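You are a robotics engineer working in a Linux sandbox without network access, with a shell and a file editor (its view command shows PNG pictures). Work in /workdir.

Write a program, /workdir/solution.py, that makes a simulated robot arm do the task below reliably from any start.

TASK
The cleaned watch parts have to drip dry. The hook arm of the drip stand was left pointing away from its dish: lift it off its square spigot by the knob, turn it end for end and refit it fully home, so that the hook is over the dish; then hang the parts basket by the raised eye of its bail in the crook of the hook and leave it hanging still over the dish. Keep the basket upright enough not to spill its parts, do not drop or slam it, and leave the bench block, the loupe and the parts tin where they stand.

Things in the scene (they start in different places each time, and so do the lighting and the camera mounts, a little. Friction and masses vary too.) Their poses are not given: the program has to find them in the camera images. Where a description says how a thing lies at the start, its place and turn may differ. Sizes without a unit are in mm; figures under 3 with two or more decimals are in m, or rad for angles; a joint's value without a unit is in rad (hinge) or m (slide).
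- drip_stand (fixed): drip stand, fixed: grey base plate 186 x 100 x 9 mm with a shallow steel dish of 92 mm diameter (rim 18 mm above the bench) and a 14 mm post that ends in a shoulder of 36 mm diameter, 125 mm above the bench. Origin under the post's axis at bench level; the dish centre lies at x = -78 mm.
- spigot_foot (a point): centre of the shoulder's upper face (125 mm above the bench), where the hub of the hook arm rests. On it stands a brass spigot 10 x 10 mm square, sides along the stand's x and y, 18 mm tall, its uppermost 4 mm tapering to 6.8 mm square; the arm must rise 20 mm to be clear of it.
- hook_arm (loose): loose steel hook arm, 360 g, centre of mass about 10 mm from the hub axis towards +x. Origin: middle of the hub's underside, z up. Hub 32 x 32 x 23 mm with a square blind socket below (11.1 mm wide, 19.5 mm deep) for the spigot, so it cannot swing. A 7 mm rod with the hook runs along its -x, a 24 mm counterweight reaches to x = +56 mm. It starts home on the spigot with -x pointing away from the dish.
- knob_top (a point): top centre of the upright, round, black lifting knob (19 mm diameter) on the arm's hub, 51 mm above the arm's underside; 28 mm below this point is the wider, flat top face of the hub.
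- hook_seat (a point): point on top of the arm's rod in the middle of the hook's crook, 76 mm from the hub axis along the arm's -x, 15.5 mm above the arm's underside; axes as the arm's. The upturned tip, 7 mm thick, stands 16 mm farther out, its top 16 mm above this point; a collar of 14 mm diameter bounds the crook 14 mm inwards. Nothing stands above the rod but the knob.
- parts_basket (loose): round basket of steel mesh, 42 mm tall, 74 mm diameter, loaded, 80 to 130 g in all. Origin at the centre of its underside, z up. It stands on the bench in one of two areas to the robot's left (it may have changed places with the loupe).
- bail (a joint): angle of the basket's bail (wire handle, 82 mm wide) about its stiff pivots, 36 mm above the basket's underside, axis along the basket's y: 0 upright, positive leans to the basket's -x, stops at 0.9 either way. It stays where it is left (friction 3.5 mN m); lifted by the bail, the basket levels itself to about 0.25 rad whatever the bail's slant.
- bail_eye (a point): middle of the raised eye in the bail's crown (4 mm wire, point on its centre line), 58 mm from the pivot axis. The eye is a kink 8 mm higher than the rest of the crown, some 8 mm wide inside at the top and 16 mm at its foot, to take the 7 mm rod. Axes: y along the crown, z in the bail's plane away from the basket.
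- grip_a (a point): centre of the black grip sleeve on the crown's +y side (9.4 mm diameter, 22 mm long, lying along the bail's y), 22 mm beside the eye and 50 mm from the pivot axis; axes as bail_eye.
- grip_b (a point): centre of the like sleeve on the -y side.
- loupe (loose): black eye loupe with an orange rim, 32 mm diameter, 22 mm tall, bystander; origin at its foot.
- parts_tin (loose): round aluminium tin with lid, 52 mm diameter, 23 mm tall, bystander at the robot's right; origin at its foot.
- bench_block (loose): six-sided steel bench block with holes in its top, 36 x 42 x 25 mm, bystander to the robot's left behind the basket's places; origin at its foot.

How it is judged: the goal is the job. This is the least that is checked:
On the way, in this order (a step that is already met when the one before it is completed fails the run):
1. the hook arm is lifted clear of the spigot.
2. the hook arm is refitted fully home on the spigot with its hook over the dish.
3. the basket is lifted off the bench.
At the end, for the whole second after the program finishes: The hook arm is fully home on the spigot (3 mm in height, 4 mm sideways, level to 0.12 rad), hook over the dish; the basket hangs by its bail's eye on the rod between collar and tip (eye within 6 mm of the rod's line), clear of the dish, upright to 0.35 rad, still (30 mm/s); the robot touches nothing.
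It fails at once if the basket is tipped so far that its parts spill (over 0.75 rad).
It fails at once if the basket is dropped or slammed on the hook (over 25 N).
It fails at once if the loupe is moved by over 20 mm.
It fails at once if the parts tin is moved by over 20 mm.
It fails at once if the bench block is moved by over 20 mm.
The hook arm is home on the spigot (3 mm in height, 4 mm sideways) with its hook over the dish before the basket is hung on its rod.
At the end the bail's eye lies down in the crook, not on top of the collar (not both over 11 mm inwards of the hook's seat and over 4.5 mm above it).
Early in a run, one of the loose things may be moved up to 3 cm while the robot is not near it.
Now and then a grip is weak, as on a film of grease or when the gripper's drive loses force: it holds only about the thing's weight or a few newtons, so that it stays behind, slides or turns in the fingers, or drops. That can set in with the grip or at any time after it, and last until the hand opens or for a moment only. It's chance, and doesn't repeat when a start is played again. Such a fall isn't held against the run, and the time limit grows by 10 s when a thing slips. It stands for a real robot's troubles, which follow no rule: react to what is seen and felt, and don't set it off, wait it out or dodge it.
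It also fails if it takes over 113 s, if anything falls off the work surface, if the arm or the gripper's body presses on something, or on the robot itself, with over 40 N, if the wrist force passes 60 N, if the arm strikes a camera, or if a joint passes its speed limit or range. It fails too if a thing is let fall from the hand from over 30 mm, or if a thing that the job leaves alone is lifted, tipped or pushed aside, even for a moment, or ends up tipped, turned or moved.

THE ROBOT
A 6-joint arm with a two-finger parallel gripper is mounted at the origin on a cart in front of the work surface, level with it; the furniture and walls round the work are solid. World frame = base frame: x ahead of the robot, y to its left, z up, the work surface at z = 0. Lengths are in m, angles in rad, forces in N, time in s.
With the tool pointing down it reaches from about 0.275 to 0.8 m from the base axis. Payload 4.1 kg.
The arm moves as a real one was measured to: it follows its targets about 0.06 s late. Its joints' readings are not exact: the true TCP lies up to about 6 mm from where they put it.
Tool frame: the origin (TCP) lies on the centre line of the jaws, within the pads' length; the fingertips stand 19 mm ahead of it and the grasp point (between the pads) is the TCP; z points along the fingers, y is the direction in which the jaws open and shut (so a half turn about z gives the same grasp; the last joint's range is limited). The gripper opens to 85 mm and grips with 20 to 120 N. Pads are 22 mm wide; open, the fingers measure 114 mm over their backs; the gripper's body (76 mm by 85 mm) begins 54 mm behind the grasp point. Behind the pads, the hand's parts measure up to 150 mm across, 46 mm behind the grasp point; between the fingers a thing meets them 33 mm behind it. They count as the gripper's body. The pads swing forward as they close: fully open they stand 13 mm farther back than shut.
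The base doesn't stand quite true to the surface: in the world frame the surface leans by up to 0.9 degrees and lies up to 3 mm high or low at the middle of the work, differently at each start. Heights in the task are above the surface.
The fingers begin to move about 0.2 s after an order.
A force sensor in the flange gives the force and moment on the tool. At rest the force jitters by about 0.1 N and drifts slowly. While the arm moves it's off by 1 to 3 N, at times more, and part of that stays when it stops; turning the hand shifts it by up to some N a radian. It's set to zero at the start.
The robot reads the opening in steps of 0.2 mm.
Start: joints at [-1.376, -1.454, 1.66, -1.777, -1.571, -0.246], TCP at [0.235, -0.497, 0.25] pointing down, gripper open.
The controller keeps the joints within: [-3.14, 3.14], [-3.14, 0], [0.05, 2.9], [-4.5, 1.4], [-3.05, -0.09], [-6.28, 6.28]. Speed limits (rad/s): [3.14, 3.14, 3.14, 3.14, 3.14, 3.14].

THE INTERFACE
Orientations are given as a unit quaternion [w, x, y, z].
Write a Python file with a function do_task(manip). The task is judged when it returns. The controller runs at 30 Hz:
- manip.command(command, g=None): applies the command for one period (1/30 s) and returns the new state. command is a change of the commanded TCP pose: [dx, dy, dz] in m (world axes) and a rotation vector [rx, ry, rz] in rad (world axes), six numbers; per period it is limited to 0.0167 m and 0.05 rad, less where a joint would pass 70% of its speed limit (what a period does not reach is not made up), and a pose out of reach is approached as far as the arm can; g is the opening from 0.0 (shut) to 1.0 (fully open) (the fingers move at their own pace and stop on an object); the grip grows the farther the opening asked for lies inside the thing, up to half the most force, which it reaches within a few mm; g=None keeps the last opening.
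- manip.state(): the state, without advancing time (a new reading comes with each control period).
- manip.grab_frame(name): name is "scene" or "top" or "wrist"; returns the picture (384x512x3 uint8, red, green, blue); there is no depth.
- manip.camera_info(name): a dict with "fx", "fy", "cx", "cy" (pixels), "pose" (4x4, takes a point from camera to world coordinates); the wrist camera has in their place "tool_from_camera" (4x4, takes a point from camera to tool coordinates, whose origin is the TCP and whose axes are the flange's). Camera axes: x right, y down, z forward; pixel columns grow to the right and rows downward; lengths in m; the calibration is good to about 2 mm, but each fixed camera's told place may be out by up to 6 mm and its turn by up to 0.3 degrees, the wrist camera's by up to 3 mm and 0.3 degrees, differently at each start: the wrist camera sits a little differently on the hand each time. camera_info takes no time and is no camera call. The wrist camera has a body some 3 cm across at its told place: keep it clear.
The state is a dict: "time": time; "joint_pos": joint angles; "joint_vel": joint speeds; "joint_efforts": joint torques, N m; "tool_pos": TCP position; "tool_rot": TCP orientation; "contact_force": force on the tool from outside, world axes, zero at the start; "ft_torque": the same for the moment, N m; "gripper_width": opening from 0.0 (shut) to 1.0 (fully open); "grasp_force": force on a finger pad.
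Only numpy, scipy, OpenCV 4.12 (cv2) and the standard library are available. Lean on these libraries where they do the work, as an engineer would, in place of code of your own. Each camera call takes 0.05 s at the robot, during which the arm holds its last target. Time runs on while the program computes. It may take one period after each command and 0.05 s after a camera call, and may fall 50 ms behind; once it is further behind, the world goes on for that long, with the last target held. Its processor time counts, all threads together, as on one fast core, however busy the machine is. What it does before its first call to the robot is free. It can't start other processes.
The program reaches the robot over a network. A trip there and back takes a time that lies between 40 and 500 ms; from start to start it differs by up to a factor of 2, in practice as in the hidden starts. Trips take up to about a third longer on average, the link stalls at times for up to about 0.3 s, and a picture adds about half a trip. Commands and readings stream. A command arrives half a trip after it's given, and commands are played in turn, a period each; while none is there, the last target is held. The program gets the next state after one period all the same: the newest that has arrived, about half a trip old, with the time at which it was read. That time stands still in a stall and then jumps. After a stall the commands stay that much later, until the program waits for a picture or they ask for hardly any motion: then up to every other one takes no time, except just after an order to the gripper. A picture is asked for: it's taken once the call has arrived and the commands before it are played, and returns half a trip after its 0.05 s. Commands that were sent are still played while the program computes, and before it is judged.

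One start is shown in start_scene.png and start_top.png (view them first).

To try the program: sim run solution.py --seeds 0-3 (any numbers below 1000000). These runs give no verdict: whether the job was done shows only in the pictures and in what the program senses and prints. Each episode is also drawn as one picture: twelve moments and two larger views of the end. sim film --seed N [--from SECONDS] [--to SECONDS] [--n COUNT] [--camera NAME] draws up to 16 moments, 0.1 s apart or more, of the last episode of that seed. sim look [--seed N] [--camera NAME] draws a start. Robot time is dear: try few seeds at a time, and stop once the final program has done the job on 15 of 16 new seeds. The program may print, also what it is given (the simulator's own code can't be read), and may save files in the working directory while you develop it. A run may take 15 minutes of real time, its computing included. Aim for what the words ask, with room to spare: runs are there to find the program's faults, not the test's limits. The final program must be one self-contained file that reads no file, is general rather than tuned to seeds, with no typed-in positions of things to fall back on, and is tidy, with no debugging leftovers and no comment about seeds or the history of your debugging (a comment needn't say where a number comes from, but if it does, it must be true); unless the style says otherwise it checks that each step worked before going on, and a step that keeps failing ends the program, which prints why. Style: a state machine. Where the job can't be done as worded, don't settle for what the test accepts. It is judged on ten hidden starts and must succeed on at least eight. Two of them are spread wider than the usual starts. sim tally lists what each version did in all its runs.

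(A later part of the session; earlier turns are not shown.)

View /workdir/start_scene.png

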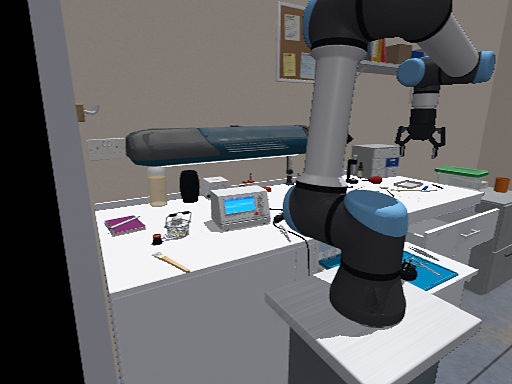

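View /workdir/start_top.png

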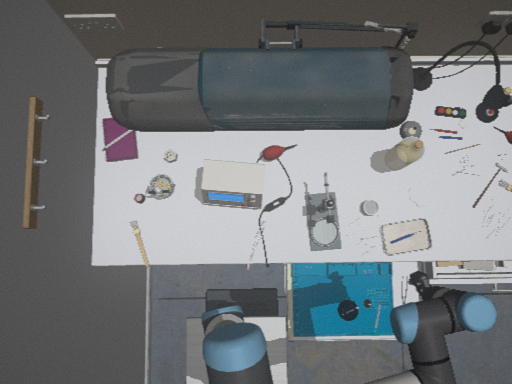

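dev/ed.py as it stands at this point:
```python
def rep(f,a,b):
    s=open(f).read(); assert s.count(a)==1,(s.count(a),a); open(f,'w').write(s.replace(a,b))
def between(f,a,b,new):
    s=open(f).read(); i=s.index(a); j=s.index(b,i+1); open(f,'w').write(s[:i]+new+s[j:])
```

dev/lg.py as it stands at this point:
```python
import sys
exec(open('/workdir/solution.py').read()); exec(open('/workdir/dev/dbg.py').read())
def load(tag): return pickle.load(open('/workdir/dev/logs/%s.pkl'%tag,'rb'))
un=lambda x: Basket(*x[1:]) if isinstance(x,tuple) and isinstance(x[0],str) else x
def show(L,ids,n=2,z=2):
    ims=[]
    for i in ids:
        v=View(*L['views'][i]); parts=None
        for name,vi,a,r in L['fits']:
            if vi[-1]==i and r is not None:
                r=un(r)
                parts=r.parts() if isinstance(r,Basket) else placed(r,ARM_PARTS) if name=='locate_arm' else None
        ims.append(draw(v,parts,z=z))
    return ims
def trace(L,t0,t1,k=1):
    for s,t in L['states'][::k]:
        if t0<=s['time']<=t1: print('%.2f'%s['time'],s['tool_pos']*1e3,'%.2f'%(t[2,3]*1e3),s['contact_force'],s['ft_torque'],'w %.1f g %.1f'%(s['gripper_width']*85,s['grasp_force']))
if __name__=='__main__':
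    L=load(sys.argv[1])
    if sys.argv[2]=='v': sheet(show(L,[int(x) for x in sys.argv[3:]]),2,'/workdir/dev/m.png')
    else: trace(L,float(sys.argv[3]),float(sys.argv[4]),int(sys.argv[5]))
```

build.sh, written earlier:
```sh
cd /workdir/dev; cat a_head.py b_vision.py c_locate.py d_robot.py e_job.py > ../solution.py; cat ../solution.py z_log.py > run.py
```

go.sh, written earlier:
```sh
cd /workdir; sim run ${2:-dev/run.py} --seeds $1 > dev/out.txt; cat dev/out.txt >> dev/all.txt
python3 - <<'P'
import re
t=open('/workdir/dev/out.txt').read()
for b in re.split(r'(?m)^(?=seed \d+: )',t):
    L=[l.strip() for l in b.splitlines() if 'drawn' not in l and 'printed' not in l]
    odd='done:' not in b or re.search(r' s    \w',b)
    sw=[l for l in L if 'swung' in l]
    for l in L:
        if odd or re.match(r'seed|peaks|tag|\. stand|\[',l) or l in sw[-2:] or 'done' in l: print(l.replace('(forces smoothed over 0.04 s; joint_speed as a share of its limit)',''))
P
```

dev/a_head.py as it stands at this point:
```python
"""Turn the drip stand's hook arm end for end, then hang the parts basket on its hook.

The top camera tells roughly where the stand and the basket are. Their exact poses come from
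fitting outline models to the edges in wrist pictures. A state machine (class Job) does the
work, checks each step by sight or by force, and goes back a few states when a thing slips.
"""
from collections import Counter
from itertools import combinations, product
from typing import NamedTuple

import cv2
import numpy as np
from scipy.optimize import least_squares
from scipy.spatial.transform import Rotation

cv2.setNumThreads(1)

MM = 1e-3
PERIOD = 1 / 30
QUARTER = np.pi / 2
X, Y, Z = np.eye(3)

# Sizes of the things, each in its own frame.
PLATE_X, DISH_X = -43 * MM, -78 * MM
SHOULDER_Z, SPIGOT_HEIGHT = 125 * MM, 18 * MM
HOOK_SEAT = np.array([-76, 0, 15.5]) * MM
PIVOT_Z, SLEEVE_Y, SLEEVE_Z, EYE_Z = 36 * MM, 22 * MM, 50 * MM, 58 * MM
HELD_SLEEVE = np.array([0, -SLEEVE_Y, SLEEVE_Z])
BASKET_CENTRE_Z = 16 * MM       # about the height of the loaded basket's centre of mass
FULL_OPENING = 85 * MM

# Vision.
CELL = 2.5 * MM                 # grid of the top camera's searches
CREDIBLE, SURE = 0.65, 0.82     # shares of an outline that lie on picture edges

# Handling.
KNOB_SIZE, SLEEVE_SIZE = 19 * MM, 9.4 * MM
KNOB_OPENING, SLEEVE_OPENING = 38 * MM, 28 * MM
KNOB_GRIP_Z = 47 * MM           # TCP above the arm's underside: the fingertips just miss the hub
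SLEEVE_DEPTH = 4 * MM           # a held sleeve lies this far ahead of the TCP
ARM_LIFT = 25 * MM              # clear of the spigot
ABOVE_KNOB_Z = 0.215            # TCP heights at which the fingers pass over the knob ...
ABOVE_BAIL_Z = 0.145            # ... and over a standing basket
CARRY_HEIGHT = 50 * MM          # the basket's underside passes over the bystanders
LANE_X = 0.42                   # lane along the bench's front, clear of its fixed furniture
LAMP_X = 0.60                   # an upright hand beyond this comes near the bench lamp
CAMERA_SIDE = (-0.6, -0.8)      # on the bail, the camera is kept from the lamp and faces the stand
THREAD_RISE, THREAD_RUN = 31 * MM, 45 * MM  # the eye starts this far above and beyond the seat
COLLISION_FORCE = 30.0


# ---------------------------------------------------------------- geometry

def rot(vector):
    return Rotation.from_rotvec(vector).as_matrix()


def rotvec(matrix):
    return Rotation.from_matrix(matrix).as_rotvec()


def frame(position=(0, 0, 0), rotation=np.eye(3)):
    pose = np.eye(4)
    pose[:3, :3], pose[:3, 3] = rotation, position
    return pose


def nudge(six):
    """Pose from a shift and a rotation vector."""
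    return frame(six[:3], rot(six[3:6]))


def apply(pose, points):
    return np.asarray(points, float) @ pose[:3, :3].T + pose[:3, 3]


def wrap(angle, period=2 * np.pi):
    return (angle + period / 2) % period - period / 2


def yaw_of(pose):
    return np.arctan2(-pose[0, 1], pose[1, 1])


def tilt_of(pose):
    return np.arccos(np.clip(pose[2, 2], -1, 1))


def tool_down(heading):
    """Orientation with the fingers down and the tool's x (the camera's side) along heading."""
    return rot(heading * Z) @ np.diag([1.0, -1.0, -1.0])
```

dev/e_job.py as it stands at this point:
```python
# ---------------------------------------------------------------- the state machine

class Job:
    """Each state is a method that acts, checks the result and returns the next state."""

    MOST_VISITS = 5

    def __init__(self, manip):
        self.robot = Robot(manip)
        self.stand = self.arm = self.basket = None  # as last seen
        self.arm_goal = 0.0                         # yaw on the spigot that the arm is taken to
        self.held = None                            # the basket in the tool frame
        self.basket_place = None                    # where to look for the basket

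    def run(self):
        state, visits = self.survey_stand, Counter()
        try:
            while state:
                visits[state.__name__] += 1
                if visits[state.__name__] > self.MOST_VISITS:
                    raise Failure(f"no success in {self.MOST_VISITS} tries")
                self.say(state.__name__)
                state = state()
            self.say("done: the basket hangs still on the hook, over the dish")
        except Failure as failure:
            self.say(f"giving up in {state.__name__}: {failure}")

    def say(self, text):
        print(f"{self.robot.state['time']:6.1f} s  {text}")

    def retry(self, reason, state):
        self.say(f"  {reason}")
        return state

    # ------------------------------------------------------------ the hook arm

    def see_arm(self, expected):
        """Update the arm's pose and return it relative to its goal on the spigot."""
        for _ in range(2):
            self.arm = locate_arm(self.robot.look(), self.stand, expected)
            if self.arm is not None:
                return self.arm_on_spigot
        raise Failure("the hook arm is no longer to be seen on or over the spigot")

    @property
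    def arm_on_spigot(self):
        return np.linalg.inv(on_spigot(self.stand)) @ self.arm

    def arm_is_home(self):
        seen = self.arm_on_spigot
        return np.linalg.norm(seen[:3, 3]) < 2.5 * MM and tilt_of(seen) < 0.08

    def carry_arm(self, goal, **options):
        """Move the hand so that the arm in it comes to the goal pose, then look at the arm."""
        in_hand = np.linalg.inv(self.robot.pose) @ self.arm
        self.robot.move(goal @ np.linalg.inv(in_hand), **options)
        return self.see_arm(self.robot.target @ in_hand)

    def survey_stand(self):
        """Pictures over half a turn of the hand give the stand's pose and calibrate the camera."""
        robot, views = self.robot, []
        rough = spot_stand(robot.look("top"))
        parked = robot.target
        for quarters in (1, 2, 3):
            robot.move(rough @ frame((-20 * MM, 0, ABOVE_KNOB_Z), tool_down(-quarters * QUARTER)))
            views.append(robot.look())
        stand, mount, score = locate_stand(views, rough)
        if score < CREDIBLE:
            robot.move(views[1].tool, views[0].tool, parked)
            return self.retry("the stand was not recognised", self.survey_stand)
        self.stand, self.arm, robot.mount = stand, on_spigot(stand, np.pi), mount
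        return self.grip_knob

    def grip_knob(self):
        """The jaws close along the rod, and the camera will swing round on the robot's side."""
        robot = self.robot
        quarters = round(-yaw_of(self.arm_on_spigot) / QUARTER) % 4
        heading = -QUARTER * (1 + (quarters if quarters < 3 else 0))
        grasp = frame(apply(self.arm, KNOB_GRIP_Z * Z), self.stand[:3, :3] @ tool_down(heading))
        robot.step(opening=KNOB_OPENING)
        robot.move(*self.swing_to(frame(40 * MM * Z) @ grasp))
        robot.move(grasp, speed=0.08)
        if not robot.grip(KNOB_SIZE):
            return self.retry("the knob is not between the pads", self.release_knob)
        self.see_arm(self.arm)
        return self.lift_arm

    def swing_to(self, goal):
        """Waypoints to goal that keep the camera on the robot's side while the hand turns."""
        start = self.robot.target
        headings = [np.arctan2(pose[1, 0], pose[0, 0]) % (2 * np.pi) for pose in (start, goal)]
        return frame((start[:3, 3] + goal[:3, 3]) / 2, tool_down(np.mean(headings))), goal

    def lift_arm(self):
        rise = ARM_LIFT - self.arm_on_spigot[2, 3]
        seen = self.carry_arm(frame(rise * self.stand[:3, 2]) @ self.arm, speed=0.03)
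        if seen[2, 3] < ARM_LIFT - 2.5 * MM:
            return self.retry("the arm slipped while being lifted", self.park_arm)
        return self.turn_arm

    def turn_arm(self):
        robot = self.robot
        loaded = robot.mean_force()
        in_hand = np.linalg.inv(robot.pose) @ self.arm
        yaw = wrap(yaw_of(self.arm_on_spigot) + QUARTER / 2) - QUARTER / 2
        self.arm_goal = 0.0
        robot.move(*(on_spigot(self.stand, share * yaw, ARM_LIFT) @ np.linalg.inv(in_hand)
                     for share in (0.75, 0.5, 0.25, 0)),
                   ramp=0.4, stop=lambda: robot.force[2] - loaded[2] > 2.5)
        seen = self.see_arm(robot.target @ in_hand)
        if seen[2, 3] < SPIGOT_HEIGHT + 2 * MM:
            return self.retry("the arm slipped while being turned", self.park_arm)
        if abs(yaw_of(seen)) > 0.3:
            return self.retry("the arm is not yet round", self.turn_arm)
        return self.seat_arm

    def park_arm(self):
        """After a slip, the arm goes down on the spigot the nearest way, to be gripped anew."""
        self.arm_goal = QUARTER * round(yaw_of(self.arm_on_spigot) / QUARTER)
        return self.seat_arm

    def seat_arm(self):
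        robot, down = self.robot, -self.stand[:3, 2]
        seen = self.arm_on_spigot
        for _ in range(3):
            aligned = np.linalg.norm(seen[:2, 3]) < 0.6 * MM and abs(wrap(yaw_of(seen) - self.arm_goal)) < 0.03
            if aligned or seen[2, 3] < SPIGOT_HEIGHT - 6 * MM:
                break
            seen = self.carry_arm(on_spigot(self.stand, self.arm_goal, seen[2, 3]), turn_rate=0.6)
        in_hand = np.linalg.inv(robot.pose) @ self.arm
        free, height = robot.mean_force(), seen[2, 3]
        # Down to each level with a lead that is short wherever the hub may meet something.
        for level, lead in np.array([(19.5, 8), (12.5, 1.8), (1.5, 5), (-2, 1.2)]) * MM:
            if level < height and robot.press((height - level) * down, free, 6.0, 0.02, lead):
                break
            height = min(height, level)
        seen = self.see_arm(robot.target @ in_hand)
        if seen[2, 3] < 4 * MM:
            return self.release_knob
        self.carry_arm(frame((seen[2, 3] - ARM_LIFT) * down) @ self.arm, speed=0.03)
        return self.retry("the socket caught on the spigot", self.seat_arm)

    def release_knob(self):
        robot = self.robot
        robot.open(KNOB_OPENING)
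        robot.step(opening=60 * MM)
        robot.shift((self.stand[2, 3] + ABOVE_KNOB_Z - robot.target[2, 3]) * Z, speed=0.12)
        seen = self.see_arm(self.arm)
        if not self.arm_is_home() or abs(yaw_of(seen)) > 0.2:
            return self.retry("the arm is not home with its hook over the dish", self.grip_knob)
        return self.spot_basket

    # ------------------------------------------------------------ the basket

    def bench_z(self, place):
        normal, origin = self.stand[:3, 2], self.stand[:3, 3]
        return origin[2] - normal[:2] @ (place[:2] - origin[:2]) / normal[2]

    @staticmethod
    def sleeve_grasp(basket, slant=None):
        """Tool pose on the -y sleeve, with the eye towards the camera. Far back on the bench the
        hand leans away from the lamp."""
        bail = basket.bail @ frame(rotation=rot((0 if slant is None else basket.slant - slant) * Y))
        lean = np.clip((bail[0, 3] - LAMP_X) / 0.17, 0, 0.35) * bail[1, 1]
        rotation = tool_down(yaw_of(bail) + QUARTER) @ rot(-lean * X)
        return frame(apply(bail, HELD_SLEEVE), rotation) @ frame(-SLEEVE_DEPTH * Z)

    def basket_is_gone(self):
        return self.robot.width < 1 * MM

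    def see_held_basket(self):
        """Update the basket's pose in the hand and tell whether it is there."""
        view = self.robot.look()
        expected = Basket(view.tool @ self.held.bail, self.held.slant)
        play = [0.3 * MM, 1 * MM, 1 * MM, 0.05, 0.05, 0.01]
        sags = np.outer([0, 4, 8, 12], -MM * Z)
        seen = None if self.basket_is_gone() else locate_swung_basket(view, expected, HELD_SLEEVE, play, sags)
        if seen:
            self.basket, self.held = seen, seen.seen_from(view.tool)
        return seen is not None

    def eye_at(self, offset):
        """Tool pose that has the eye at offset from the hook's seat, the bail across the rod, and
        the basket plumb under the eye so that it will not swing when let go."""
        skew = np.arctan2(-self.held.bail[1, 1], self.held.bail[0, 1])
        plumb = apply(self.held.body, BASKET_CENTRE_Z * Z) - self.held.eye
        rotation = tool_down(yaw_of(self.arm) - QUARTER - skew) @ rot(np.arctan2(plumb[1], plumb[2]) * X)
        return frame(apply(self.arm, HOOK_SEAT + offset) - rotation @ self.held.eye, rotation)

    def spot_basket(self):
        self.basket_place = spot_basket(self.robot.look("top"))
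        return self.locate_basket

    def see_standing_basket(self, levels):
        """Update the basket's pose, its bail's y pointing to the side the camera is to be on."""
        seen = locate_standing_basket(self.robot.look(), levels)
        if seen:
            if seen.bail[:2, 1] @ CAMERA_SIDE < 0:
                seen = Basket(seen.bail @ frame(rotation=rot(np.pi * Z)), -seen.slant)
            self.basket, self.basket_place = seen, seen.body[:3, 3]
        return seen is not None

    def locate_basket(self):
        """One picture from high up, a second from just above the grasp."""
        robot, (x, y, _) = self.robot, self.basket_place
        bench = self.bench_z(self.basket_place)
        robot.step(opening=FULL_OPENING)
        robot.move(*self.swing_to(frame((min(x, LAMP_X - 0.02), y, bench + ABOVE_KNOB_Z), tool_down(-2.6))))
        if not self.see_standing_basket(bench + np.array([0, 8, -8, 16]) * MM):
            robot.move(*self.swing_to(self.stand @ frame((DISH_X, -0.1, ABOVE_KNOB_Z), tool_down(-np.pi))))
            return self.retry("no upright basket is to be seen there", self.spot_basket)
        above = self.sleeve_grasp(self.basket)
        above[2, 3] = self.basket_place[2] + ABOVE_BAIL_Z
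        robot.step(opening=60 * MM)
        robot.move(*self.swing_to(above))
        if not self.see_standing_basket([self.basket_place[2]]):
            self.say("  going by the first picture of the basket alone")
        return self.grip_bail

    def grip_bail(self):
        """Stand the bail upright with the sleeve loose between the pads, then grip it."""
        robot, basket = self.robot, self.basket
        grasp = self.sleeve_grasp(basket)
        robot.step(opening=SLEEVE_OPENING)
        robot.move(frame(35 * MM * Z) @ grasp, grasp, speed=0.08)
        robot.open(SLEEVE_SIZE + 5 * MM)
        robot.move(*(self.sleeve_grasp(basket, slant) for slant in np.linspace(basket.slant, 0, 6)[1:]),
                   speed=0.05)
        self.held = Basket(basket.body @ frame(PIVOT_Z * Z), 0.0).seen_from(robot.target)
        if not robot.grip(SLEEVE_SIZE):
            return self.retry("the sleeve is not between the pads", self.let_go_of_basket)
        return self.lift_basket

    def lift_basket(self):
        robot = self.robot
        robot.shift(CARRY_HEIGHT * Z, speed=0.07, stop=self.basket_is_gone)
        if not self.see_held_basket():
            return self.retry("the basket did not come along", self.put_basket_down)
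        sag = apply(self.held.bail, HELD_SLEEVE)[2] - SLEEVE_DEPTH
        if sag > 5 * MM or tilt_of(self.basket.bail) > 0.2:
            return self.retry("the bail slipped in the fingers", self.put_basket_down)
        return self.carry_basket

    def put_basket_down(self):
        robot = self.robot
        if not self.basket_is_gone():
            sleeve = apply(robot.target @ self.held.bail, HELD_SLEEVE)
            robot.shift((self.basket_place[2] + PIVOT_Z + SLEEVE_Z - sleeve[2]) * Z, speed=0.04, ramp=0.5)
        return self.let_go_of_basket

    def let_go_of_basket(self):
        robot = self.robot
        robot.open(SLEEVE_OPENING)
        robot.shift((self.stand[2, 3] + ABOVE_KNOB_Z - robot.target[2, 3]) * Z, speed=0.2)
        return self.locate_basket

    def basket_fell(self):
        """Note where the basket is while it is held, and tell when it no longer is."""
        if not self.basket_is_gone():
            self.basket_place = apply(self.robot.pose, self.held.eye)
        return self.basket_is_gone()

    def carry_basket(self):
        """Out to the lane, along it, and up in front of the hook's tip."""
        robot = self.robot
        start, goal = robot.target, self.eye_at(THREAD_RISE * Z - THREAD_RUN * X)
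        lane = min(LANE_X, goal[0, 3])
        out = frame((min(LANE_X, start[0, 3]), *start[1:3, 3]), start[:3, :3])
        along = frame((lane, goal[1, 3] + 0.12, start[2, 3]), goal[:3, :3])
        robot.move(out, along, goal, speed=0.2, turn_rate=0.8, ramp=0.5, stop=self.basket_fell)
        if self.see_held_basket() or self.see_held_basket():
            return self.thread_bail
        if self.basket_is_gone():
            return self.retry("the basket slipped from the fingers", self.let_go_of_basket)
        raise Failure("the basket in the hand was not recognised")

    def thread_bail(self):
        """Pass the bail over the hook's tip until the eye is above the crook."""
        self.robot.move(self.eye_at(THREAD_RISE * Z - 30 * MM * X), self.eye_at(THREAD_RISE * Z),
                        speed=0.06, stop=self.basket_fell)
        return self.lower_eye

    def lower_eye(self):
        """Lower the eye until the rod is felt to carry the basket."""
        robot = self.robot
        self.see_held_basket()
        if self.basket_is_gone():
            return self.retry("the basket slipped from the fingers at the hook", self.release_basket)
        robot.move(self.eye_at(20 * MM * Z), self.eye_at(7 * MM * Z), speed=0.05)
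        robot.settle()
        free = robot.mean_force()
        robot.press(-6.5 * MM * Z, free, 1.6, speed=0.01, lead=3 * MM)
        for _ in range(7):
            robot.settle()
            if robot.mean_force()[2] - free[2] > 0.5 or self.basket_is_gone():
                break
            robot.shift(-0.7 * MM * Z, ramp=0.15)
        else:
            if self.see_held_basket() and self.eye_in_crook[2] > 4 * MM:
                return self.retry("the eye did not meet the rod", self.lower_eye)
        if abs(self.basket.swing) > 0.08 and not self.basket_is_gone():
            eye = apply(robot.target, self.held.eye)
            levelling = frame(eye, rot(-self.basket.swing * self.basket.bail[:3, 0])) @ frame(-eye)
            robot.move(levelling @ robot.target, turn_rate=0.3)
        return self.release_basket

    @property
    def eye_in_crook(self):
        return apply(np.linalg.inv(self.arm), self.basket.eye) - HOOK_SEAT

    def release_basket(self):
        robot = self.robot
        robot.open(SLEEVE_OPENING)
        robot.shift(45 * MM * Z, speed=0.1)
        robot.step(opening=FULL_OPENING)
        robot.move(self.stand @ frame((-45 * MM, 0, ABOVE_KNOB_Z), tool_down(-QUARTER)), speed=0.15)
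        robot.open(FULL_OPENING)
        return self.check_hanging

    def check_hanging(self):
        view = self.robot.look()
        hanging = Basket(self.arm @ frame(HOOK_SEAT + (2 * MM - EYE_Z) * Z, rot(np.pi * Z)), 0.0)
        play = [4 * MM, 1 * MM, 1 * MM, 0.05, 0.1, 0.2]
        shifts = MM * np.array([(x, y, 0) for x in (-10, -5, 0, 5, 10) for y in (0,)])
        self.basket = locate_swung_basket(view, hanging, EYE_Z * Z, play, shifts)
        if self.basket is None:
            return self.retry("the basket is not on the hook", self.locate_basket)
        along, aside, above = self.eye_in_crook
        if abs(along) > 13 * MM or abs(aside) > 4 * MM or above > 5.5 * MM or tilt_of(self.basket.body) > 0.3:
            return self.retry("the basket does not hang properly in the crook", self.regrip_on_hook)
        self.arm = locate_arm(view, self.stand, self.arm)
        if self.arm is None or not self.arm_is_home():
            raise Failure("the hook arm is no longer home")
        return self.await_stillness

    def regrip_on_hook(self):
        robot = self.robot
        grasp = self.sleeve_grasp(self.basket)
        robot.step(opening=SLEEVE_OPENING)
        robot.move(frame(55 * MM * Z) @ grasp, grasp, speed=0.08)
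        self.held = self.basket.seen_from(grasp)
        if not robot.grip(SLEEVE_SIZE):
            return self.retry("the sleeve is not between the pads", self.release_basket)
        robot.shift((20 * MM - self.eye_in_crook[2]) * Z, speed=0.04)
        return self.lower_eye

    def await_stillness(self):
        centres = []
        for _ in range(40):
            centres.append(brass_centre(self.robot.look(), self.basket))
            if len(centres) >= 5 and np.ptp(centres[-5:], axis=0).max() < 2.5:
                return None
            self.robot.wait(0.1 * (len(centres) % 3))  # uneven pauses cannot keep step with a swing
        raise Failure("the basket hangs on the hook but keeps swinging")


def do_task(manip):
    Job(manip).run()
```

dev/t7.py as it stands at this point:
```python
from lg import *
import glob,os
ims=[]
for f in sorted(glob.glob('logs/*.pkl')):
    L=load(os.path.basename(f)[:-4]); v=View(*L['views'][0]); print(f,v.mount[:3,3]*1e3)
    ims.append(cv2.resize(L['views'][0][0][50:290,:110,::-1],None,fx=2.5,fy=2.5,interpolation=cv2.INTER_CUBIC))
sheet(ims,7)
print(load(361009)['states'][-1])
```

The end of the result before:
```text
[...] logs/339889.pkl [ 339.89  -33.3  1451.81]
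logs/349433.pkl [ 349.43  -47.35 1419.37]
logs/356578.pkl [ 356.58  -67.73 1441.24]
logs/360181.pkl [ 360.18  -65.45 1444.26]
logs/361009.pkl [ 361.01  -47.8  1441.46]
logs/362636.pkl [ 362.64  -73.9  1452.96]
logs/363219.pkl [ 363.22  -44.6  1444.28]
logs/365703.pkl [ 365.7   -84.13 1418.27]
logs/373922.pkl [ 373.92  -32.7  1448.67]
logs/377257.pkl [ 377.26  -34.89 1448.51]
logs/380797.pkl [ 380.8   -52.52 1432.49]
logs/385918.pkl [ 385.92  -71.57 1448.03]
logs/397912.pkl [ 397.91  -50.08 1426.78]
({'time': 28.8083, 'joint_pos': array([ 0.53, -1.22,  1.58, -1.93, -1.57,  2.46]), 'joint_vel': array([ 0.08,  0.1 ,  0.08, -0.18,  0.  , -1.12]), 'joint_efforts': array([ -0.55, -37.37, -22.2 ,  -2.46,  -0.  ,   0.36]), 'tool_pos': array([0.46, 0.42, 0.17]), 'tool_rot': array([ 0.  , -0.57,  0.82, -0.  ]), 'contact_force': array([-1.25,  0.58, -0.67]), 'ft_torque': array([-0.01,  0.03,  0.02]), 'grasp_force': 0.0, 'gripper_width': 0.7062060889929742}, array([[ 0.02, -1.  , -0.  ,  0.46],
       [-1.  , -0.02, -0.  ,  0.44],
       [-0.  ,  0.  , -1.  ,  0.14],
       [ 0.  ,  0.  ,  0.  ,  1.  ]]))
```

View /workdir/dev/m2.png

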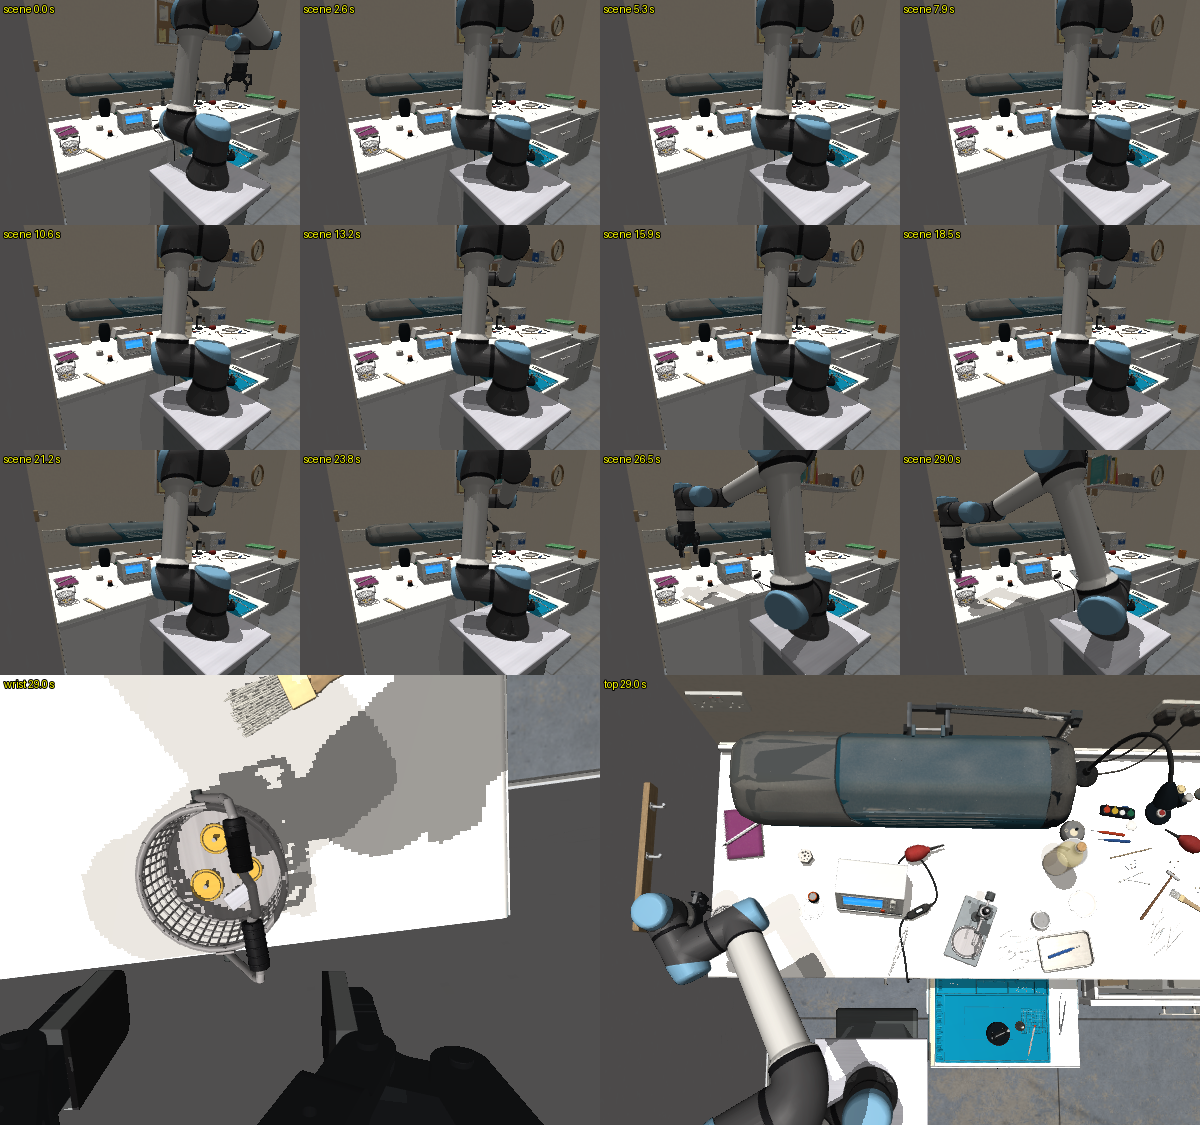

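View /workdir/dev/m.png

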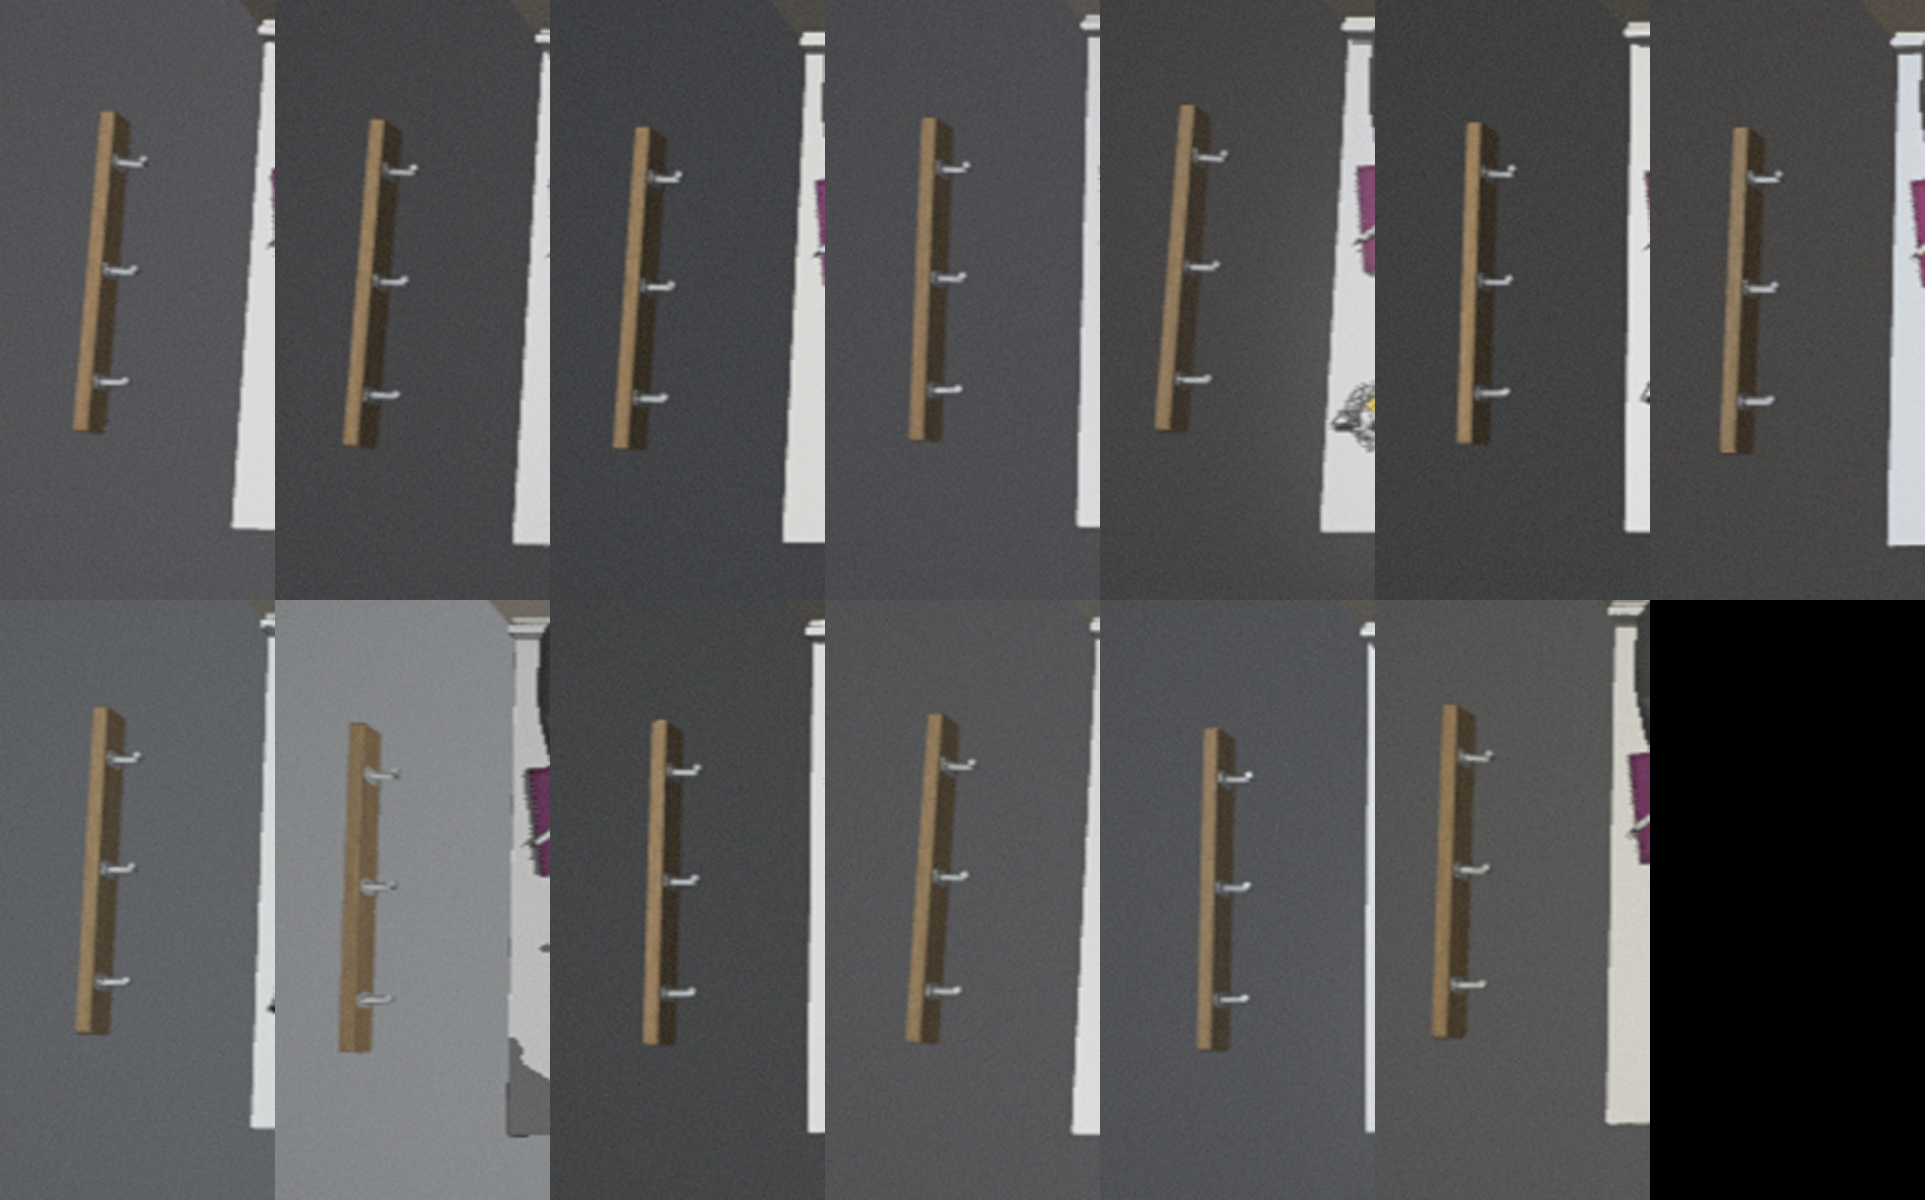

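```bash
cd /workdir/dev; python3 - <<'E'
from ed import *
rep('a_head.py',"LAMP_X = 0.60                   # an upright hand beyond this comes near the bench lamp","LAMP_X, WALL_Y = 0.60, 0.385    # an upright hand beyond these comes near the lamp or the wall rail")
rep('a_head.py',"31 * MM, 45 * MM","31 * MM, 40 * MM")
rep('a_head.py','''np.diag([1.0, -1.0, -1.0])
''','''np.diag([1.0, -1.0, -1.0])


def tool_leaning(heading, place):
    """Like tool_down, but leaning away from the lamp and the wall as far as work at place needs.
    The jaws still close square to the heading."""
    from_wall = np.clip((place[1] + SLEEVE_Y - WALL_Y) / 0.27, 0, 0.35)
    from_lamp = np.clip((place[0] - LAMP_X) / 0.17, 0, 0.35)
    upright = tool_down(heading)
    lean = upright.T @ (from_wall * X - from_lamp * Y)
    return upright @ rot(lean[0] * X) @ rot(lean[1] * Y)
''')
between('e_job.py','''        """Tool pose on the -y sleeve''',"        return frame(apply(bail, HELD",'''        """Tool pose on the -y sleeve, the eye towards the camera, with the bail as it is or at slant."""
        bail = basket.bail @ frame(rotation=rot((0 if slant is None else basket.slant - slant) * Y))
        rotation = tool_leaning(yaw_of(bail) + QUARTER, bail[:3, 3])
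''')
between('e_job.py','''        the basket plumb under the eye so''',"        return frame(apply(self.arm, HOOK",'''        the basket plumb under the eye so that it will not swing when let go. A bail that has
        turned in the fingers is left so until the rod can hold it."""
        plumb = apply(np.linalg.inv(self.held.bail) @ self.held.body, BASKET_CENTRE_Z * Z) - EYE_Z * Z
        swing = self.basket.swing if abs(self.basket.swing) > SLIGHT_SWING else 0.0
        bail = rot((yaw_of(self.arm) + np.pi) * Z) @ rot(np.arctan2(plumb[0], -plumb[2]) * Y) @ rot(swing * X)
        rotation = bail @ self.held.bail[:3, :3].T
''')
rep('e_job.py',"abs(self.basket.swing) > 0.08","abs(self.basket.swing) > SLIGHT_SWING")
rep('a_head.py',"COLLISION_FORCE","SLIGHT_SWING = 0.08\nCOLLISION_FORCE")
between('e_job.py',"        robot, (x, y, _) =","        if not self.see_standing_basket(bench",'''        robot, place = self.robot, self.basket_place
        bench = self.bench_z(place)
        aim = frame((*place[:2], bench + PIVOT_Z), tool_leaning(-2.6, place))
        robot.step(opening=FULL_OPENING)
        robot.move(*self.swing_to(self.drawn_back(aim, bench + ABOVE_KNOB_Z)))
''')
between('e_job.py',"        above = self.sleeve_grasp","        robot.step(opening=60",'''        above = self.drawn_back(self.sleeve_grasp(self.basket), self.basket_place[2] + ABOVE_BAIL_Z)
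''')
rep('e_job.py',"frame(35 * MM * Z) @ grasp, grasp","grasp")
rep('e_job.py',"robot.shift((self.stand[2, 3] + ABOVE_KNOB_Z - robot.target[2, 3]) * Z, speed=0.2)","robot.move(self.drawn_back(robot.target, self.stand[2, 3] + ABOVE_KNOB_Z), speed=0.2)")
rep('e_job.py',"robot.shift((self.stand[2, 3] + ABOVE_KNOB_Z - robot.target[2, 3]) * Z, speed=0.12)","robot.move(self.drawn_back(robot.target, self.stand[2, 3] + ABOVE_KNOB_Z), speed=0.12)")
s=open('e_job.py').read().replace("self.drawn_back","drawn_back"); open('e_job.py','w').write(s)
s=open('a_head.py').read()+'''def drawn_back(tool, z):
    """The tool pose moved along its own axis to the height z."""
    return tool @ frame((z - tool[2, 3]) / tool[2, 2] * Z)


'''; open('a_head.py','w').write(s)
between('e_job.py',"        lane = min(LANE_X","        if self.see_held_basket() or",'''        beside = frame(60 * MM * self.arm[:3, 1]) @ goal
        beside[0, 3] = min(beside[0, 3], LANE_X)
        out = frame((LANE_X, *start[1:3, 3]), start[:3, :3])
        along = frame((LANE_X, min(beside[1, 3] + 0.1, start[1, 3]), start[2, 3]), goal[:3, :3])
        robot.move(out, along, beside, goal, speed=0.2, turn_rate=0.8, ramp=0.4, stop=self.basket_fell)
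''')
rep('e_job.py',"THREAD_RISE * Z - 30 * MM * X","THREAD_RISE * Z - 32 * MM * X")
E
sh build.sh; cat > t8.py <<'E'
from lg import *
import glob,os
for f in sorted(glob.glob('logs/*.pkl'),key=os.path.getmtime):
    L=load(os.path.basename(f)[:-4]); S=np.array([(s['time'],s['grasp_force'],s['gripper_width']*85) for s,t in L['states']])
    m=(S[:,1]>0)&(S[:,1]<55)
    v=View(*L['views'][0]); im=v.image; mk=(im[...,2]-im[...,0]>80)[150:240,150:300]; yy,xx=np.nonzero(mk)
    print(f,m.sum(),np.unique(S[m,0].round()), v.on_level(np.array([xx.mean()+150,yy.mean()+150]),.06)*1e3)
E
python3 t8.py; sh go.sh 100,106-110; sim tally
```

```text
logs/397912.pkl 25 [ 9. 28. 29. 39.] [527.75  34.3   60.  ]
logs/380797.pkl 25 [ 9. 30. 31. 43.] [535.64  26.36  60.  ]
logs/362636.pkl 30 [19. 29. 30. 42.] [536.45  27.49  60.  ]
logs/373922.pkl 23 [ 8. 27. 28. 39.] [528.67  21.53  60.  ]
logs/360181.pkl 29 [30. 31. 43.] [530.02  21.02  60.  ]
logs/349433.pkl 28 [10. 22. 31. 32. 44.] [522.73  25.53  60.  ]
logs/363219.pkl 28 [ 9. 33. 34. 46.] [531.42  25.55  60.  ]
logs/361009.pkl 0 [] [529.3  18.   60. ]
logs/385918.pkl 25 [31.] [537.59  31.19  60.  ]
logs/339889.pkl 23 [ 9. 19. 29.] [531.37  26.62  60.  ]
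logs/356578.pkl 23 [ 9. 31. 32. 43.] [531.56  39.07  60.  ]
logs/365703.pkl 24 [ 9. 30. 42.] [525.02  27.26  60.  ]
logs/377257.pkl 25 [ 9. 33. 34. 46.] [537.61  36.13  60.  ]
seed 100: ran (54.77 s, 1.5 s of it while the program computed)
peaks : {'wrist_N': 13.08, 'joint_speed': 0.41}
tag 361009
. stand [1, 2, 3] [ 498.6 -296.4   -0.7] [  -1.7   12.4 -352.7] rough [ -5.7 -10.8] 0.00 cam [ 2.8  0.8 -0. ] sup 0.93 seat [ 429.  -270.2  140.7]
. standing_basket [10] eye [454.3 416.4  85.9] yaw -3.120 up [-0.46 -0.01] slant -0.48 z0 -1.7 sup 0.91
. standing_basket [11] eye [454.8 416.5  86.3] yaw -3.119 up [-0.45 -0.  ] slant -0.48 z0 -1.4 sup 0.88
. swung_basket [14] eye [ 429.2 -270.   171.8] yaw 2.791 up [-0.01  0.  ] slant -0.03 z0 77.8 sup 0.83
. swung_basket [15] eye [ 428.3 -269.9  141.4] yaw 2.790 up [-0.01 -0.01] slant -0.02 z0 47.4 sup 0.90
[268.  186.1][268.  186.1][268.  186.1][267.9 186.1][267.9 186.1]  53.1 s  done: the basket hangs still on the hook, over the dish
seed 106: ran (53.96 s, 1.57 s of it while the program computed)
peaks : {'wrist_N': 10.81, 'joint_speed': 0.4}
tag 333546
. stand [1, 2, 3] [ 554.9 -342.6   -2.2] [  9.6  -4.2 -35.5] rough [-1.9 -4.9] 0.04 cam [ 0.5 -0.5 -0. ] sup 0.93 seat [ 478.4 -341.3  138. ]
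. standing_basket [10] eye [615.2 184.2  91.8] yaw 3.045 up [-0.42  0.03] slant -0.43 z0 3.2 sup 0.94
. standing_basket [11] eye [615.9 184.4  91.8] yaw 3.048 up [-0.42  0.04] slant -0.43 z0 3.3 sup 0.82
. swung_basket [14] eye [ 477.9 -341.4  168.5] yaw 3.108 up [0. 0.] slant -0.00 z0 74.5 sup 0.80
. swung_basket [15] eye [ 477.1 -341.   138.9] yaw 3.101 up [-0.01 -0.02] slant -0.01 z0 45.0 sup 0.89
[267.7 181.6][267.7 181.6][267.7 181.6][267.7 181.5][267.7 181.6]  52.3 s  done: the basket hangs still on the hook, over the dish
seed 107: ran (48.16 s, 1.52 s of it while the program computed)
peaks : {'wrist_N': 11.33, 'joint_speed': 0.44}
tag 363880
. stand [1, 2, 3] [ 500.8 -324.6   -0.7] [ -2.9   9.6 171.9] rough [-0.9 -8. ] 0.00 cam [ 1.3 -0.8 -0. ] sup 0.95 seat [ 427.2 -337.   140.5]
. standing_basket [10] eye [368.6 209.   85.6] yaw -3.135 up [-0.4  0. ] slant -0.42 z0 -3.6 sup 0.97
. standing_basket [11] eye [369.3 209.1  86.5] yaw -3.137 up [-0.39  0.  ] slant -0.40 z0 -2.9 sup 0.95
. swung_basket [14] eye [ 427.2 -336.6  170.8] yaw -2.972 up [-0. -0.] slant -0.01 z0 76.8 sup 0.92
. swung_basket [15] eye [ 426.4 -336.9  141.6] yaw -2.977 up [ 0. -0.] slant -0.01 z0 47.6 sup 0.93
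[268.1 182.5][268.1 182.5][268.1 182.6][268.1 182.6][268.1 182.5]  46.6 s  done: the basket hangs still on the hook, over the dish
seed 108: ran (58.92 s, 2.56 s of it while the program computed)
peaks : {'wrist_N': 12.07, 'joint_speed': 0.42}
tag 340570
0.0 s  survey_stand
. stand [1, 2, 3] [ 514.9 -288.1   -1.8] [  5.7  -9.7 318. ] rough [ -0.9 -10.8] -0.06 cam [2.9 0.6 0. ] sup 0.95 seat [ 441.5 -312.9  137.9]
6.4 s  grip_knob
. arm [4] [ 0.2 -0.5 -0.2] yaw -3.138 up [-0.006 -0.004] sup 0.91
9.2 s  lift_arm
. arm [5] [ 0.1 -0.3 24.5] yaw -3.138 up [-0.006 -0.005] sup 0.91
11.0 s  turn_arm
. arm [6] [-0.1  0.2 24.7] yaw 0.000 up [-0.    -0.002] sup 0.90
14.6 s  seat_arm
. arm [7] [-0.  -0.2 -0.3] yaw -0.002 up [-0.     0.003] sup 0.86
18.5 s  release_knob
. arm [8] [-0.2  0.2 -0.2] yaw -0.001 up [-0.001  0.   ] sup 0.93
20.3 s  spot_basket
20.3 s  locate_basket
. standing_basket [10] eye [508.  261.5  88.4] yaw 3.120 up [-0.54  0.01] slant -0.57 z0 3.6 sup 0.90
. standing_basket [11] eye [508.7 261.8  87.7] yaw 3.117 up [-0.54  0.01] slant -0.57 z0 3.0 sup 0.92
25.4 s  grip_bail
28.8 s  lift_basket
. swung_basket [12] eye [537.6 259.9 144.7] yaw 3.109 up [-0.24 -0.  ] slant -0.24 z0 52.4 sup 0.87
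30.4 s    the bail slipped in the fingers
30.4 s  put_basket_down
32.3 s  let_go_of_basket
33.7 s  locate_basket
. standing_basket [13] eye [535.7 260.6  95.2] yaw 3.095 up [-0.24  0.01] slant -0.25 z0 2.9 sup 0.94
. standing_basket [14] eye [536.1 260.4  95.8] yaw 3.096 up [-0.24  0.01] slant -0.24 z0 3.5 sup 0.91
37.4 s  grip_bail
40.8 s  lift_basket
. swung_basket [15] eye [549.4 259.6 146.3] yaw 3.094 up [-0.02 -0.01] slant -0.01 z0 52.3 sup 0.88
42.3 s  carry_basket
. swung_basket [16] eye [ 402.9 -325.1  168. ] yaw -2.824 up [-0. -0.] slant -0.01 z0 74.0 sup 0.86
47.1 s  thread_bail
48.2 s  lower_eye
. swung_basket [17] eye [ 440.9 -312.6  168.1] yaw -2.825 up [-0. -0.] slant -0.01 z0 74.1 sup 0.84
51.4 s  release_basket
53.5 s  check_hanging
. swung_basket [18] eye [ 440.7 -312.4  139.2] yaw -2.831 up [-0.02 -0.01] slant -0.01 z0 45.2 sup 0.91
. arm [18] [0.  0.4 0.7] yaw -0.002 up [-0.006 -0.003] sup 0.90
54.0 s  await_stillness
[266.5 185.8][266.5 185.9][266.5 185.9][266.5 185.9][266.5 185.9]  57.4 s  done: the basket hangs still on the hook, over the dish
seed 109: ran (53.85 s, 1.7 s of it while the program computed)
peaks : {'wrist_N': 13.46, 'joint_speed': 0.42}
tag 351196
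. stand [1, 2, 3] [ 508.5 -279.3    5. ] [ -11.9   -2.3 -136.4] rough [ -3.6 -15.7] -0.04 cam [ 0.2 -2.1 -0. ] sup 0.96 seat [ 433.  -267.2  145.2]
. standing_basket [10] eye [618.8 231.5  86.2] yaw 2.752 up [-0.33  0.15] slant -0.38 z0 -3.9 sup 0.93
. standing_basket [11] eye [618.1 231.   89.1] yaw 2.754 up [-0.32  0.14] slant -0.36 z0 -1.3 sup 0.94
. swung_basket [14] eye [ 432.7 -266.4  175.9] yaw 3.002 up [-0. -0.] slant -0.00 z0 81.9 sup 0.82
. swung_basket [15] eye [ 431.6 -266.3  146.2] yaw 2.996 up [-0.01  0.01] slant -0.00 z0 52.2 sup 0.94
[272.8 180. ][272.8 180. ][272.8 180. ][272.8 180. ][272.8 180. ]  52.2 s  done: the basket hangs still on the hook, over the dish
seed 110: ran (55.09 s, 1.5 s of it while the program computed)
peaks : {'wrist_N': 10.89, 'joint_speed': 0.4}
tag 337472
. stand [1, 2, 3] [ 565.8 -328.5    0.5] [ 5.3 -8.8 -6.1] rough [-12.8  -9. ] 0.01 cam [2.7 0.3 0. ] sup 0.94 seat [ 488.6 -328.8  140.4]
. standing_basket [10] eye [506.4 363.3  88.5] yaw 3.011 up [-0.53  0.07] slant -0.57 z0 3.5 sup 0.96
. standing_basket [11] eye [507.  363.5  88.5] yaw 3.011 up [-0.53  0.06] slant -0.56 z0 3.4 sup 0.94
. swung_basket [14] eye [ 488.2 -328.5  169.9] yaw 3.139 up [-0.02 -0.01] slant -0.07 z0 75.9 sup 0.91
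. swung_basket [15] eye [ 487.2 -328.7  141. ] yaw 3.141 up [-0.04 -0.03] slant -0.03 z0 47.1 sup 0.90
[270.4 184.8][268.9 184.6][269.1 184.6][269.1 184.5][269.  184.5]  53.4 s  done: the basket hangs still on the hook, over the dish
version 1, dev/p0.py: 1 runs, on seeds 0; peak wrist force 1 N, highest fall 0 mm, largest shift of a thing to be left alone 0 mm
version 2, dev/p1.py: 3 runs, on seeds 0,20,23; peak wrist force 4 N, highest fall 0 mm, largest shift of a thing to be left alone 0 mm
version 3, dev/run.py: 1 runs, on seeds 0; peak wrist force 10 N, highest fall 0 mm, largest shift of a thing to be left alone 0 mm
version 4, dev/run.py: 3 runs, on seeds 0-2; peak wrist force 11 N, highest fall 0 mm, largest shift of a thing to be left alone 0 mm
version 5, dev/run.py: 4 runs, on seeds 3,8,11,20; peak wrist force 13 N, highest fall 0 mm, largest shift of a thing to be left alone 0 mm
version 6, dev/run.py: 6 runs, on seeds 100-105; peak wrist force 13 N, highest fall 0 mm, largest shift of a thing to be left alone 0 mm
version 7, dev/run.py: 6 runs, on seeds 100,106-110; peak wrist force 14 N, highest fall 0 mm, largest shift of a thing to be left alone 0 mm
The program as it stands hasn't run.
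```

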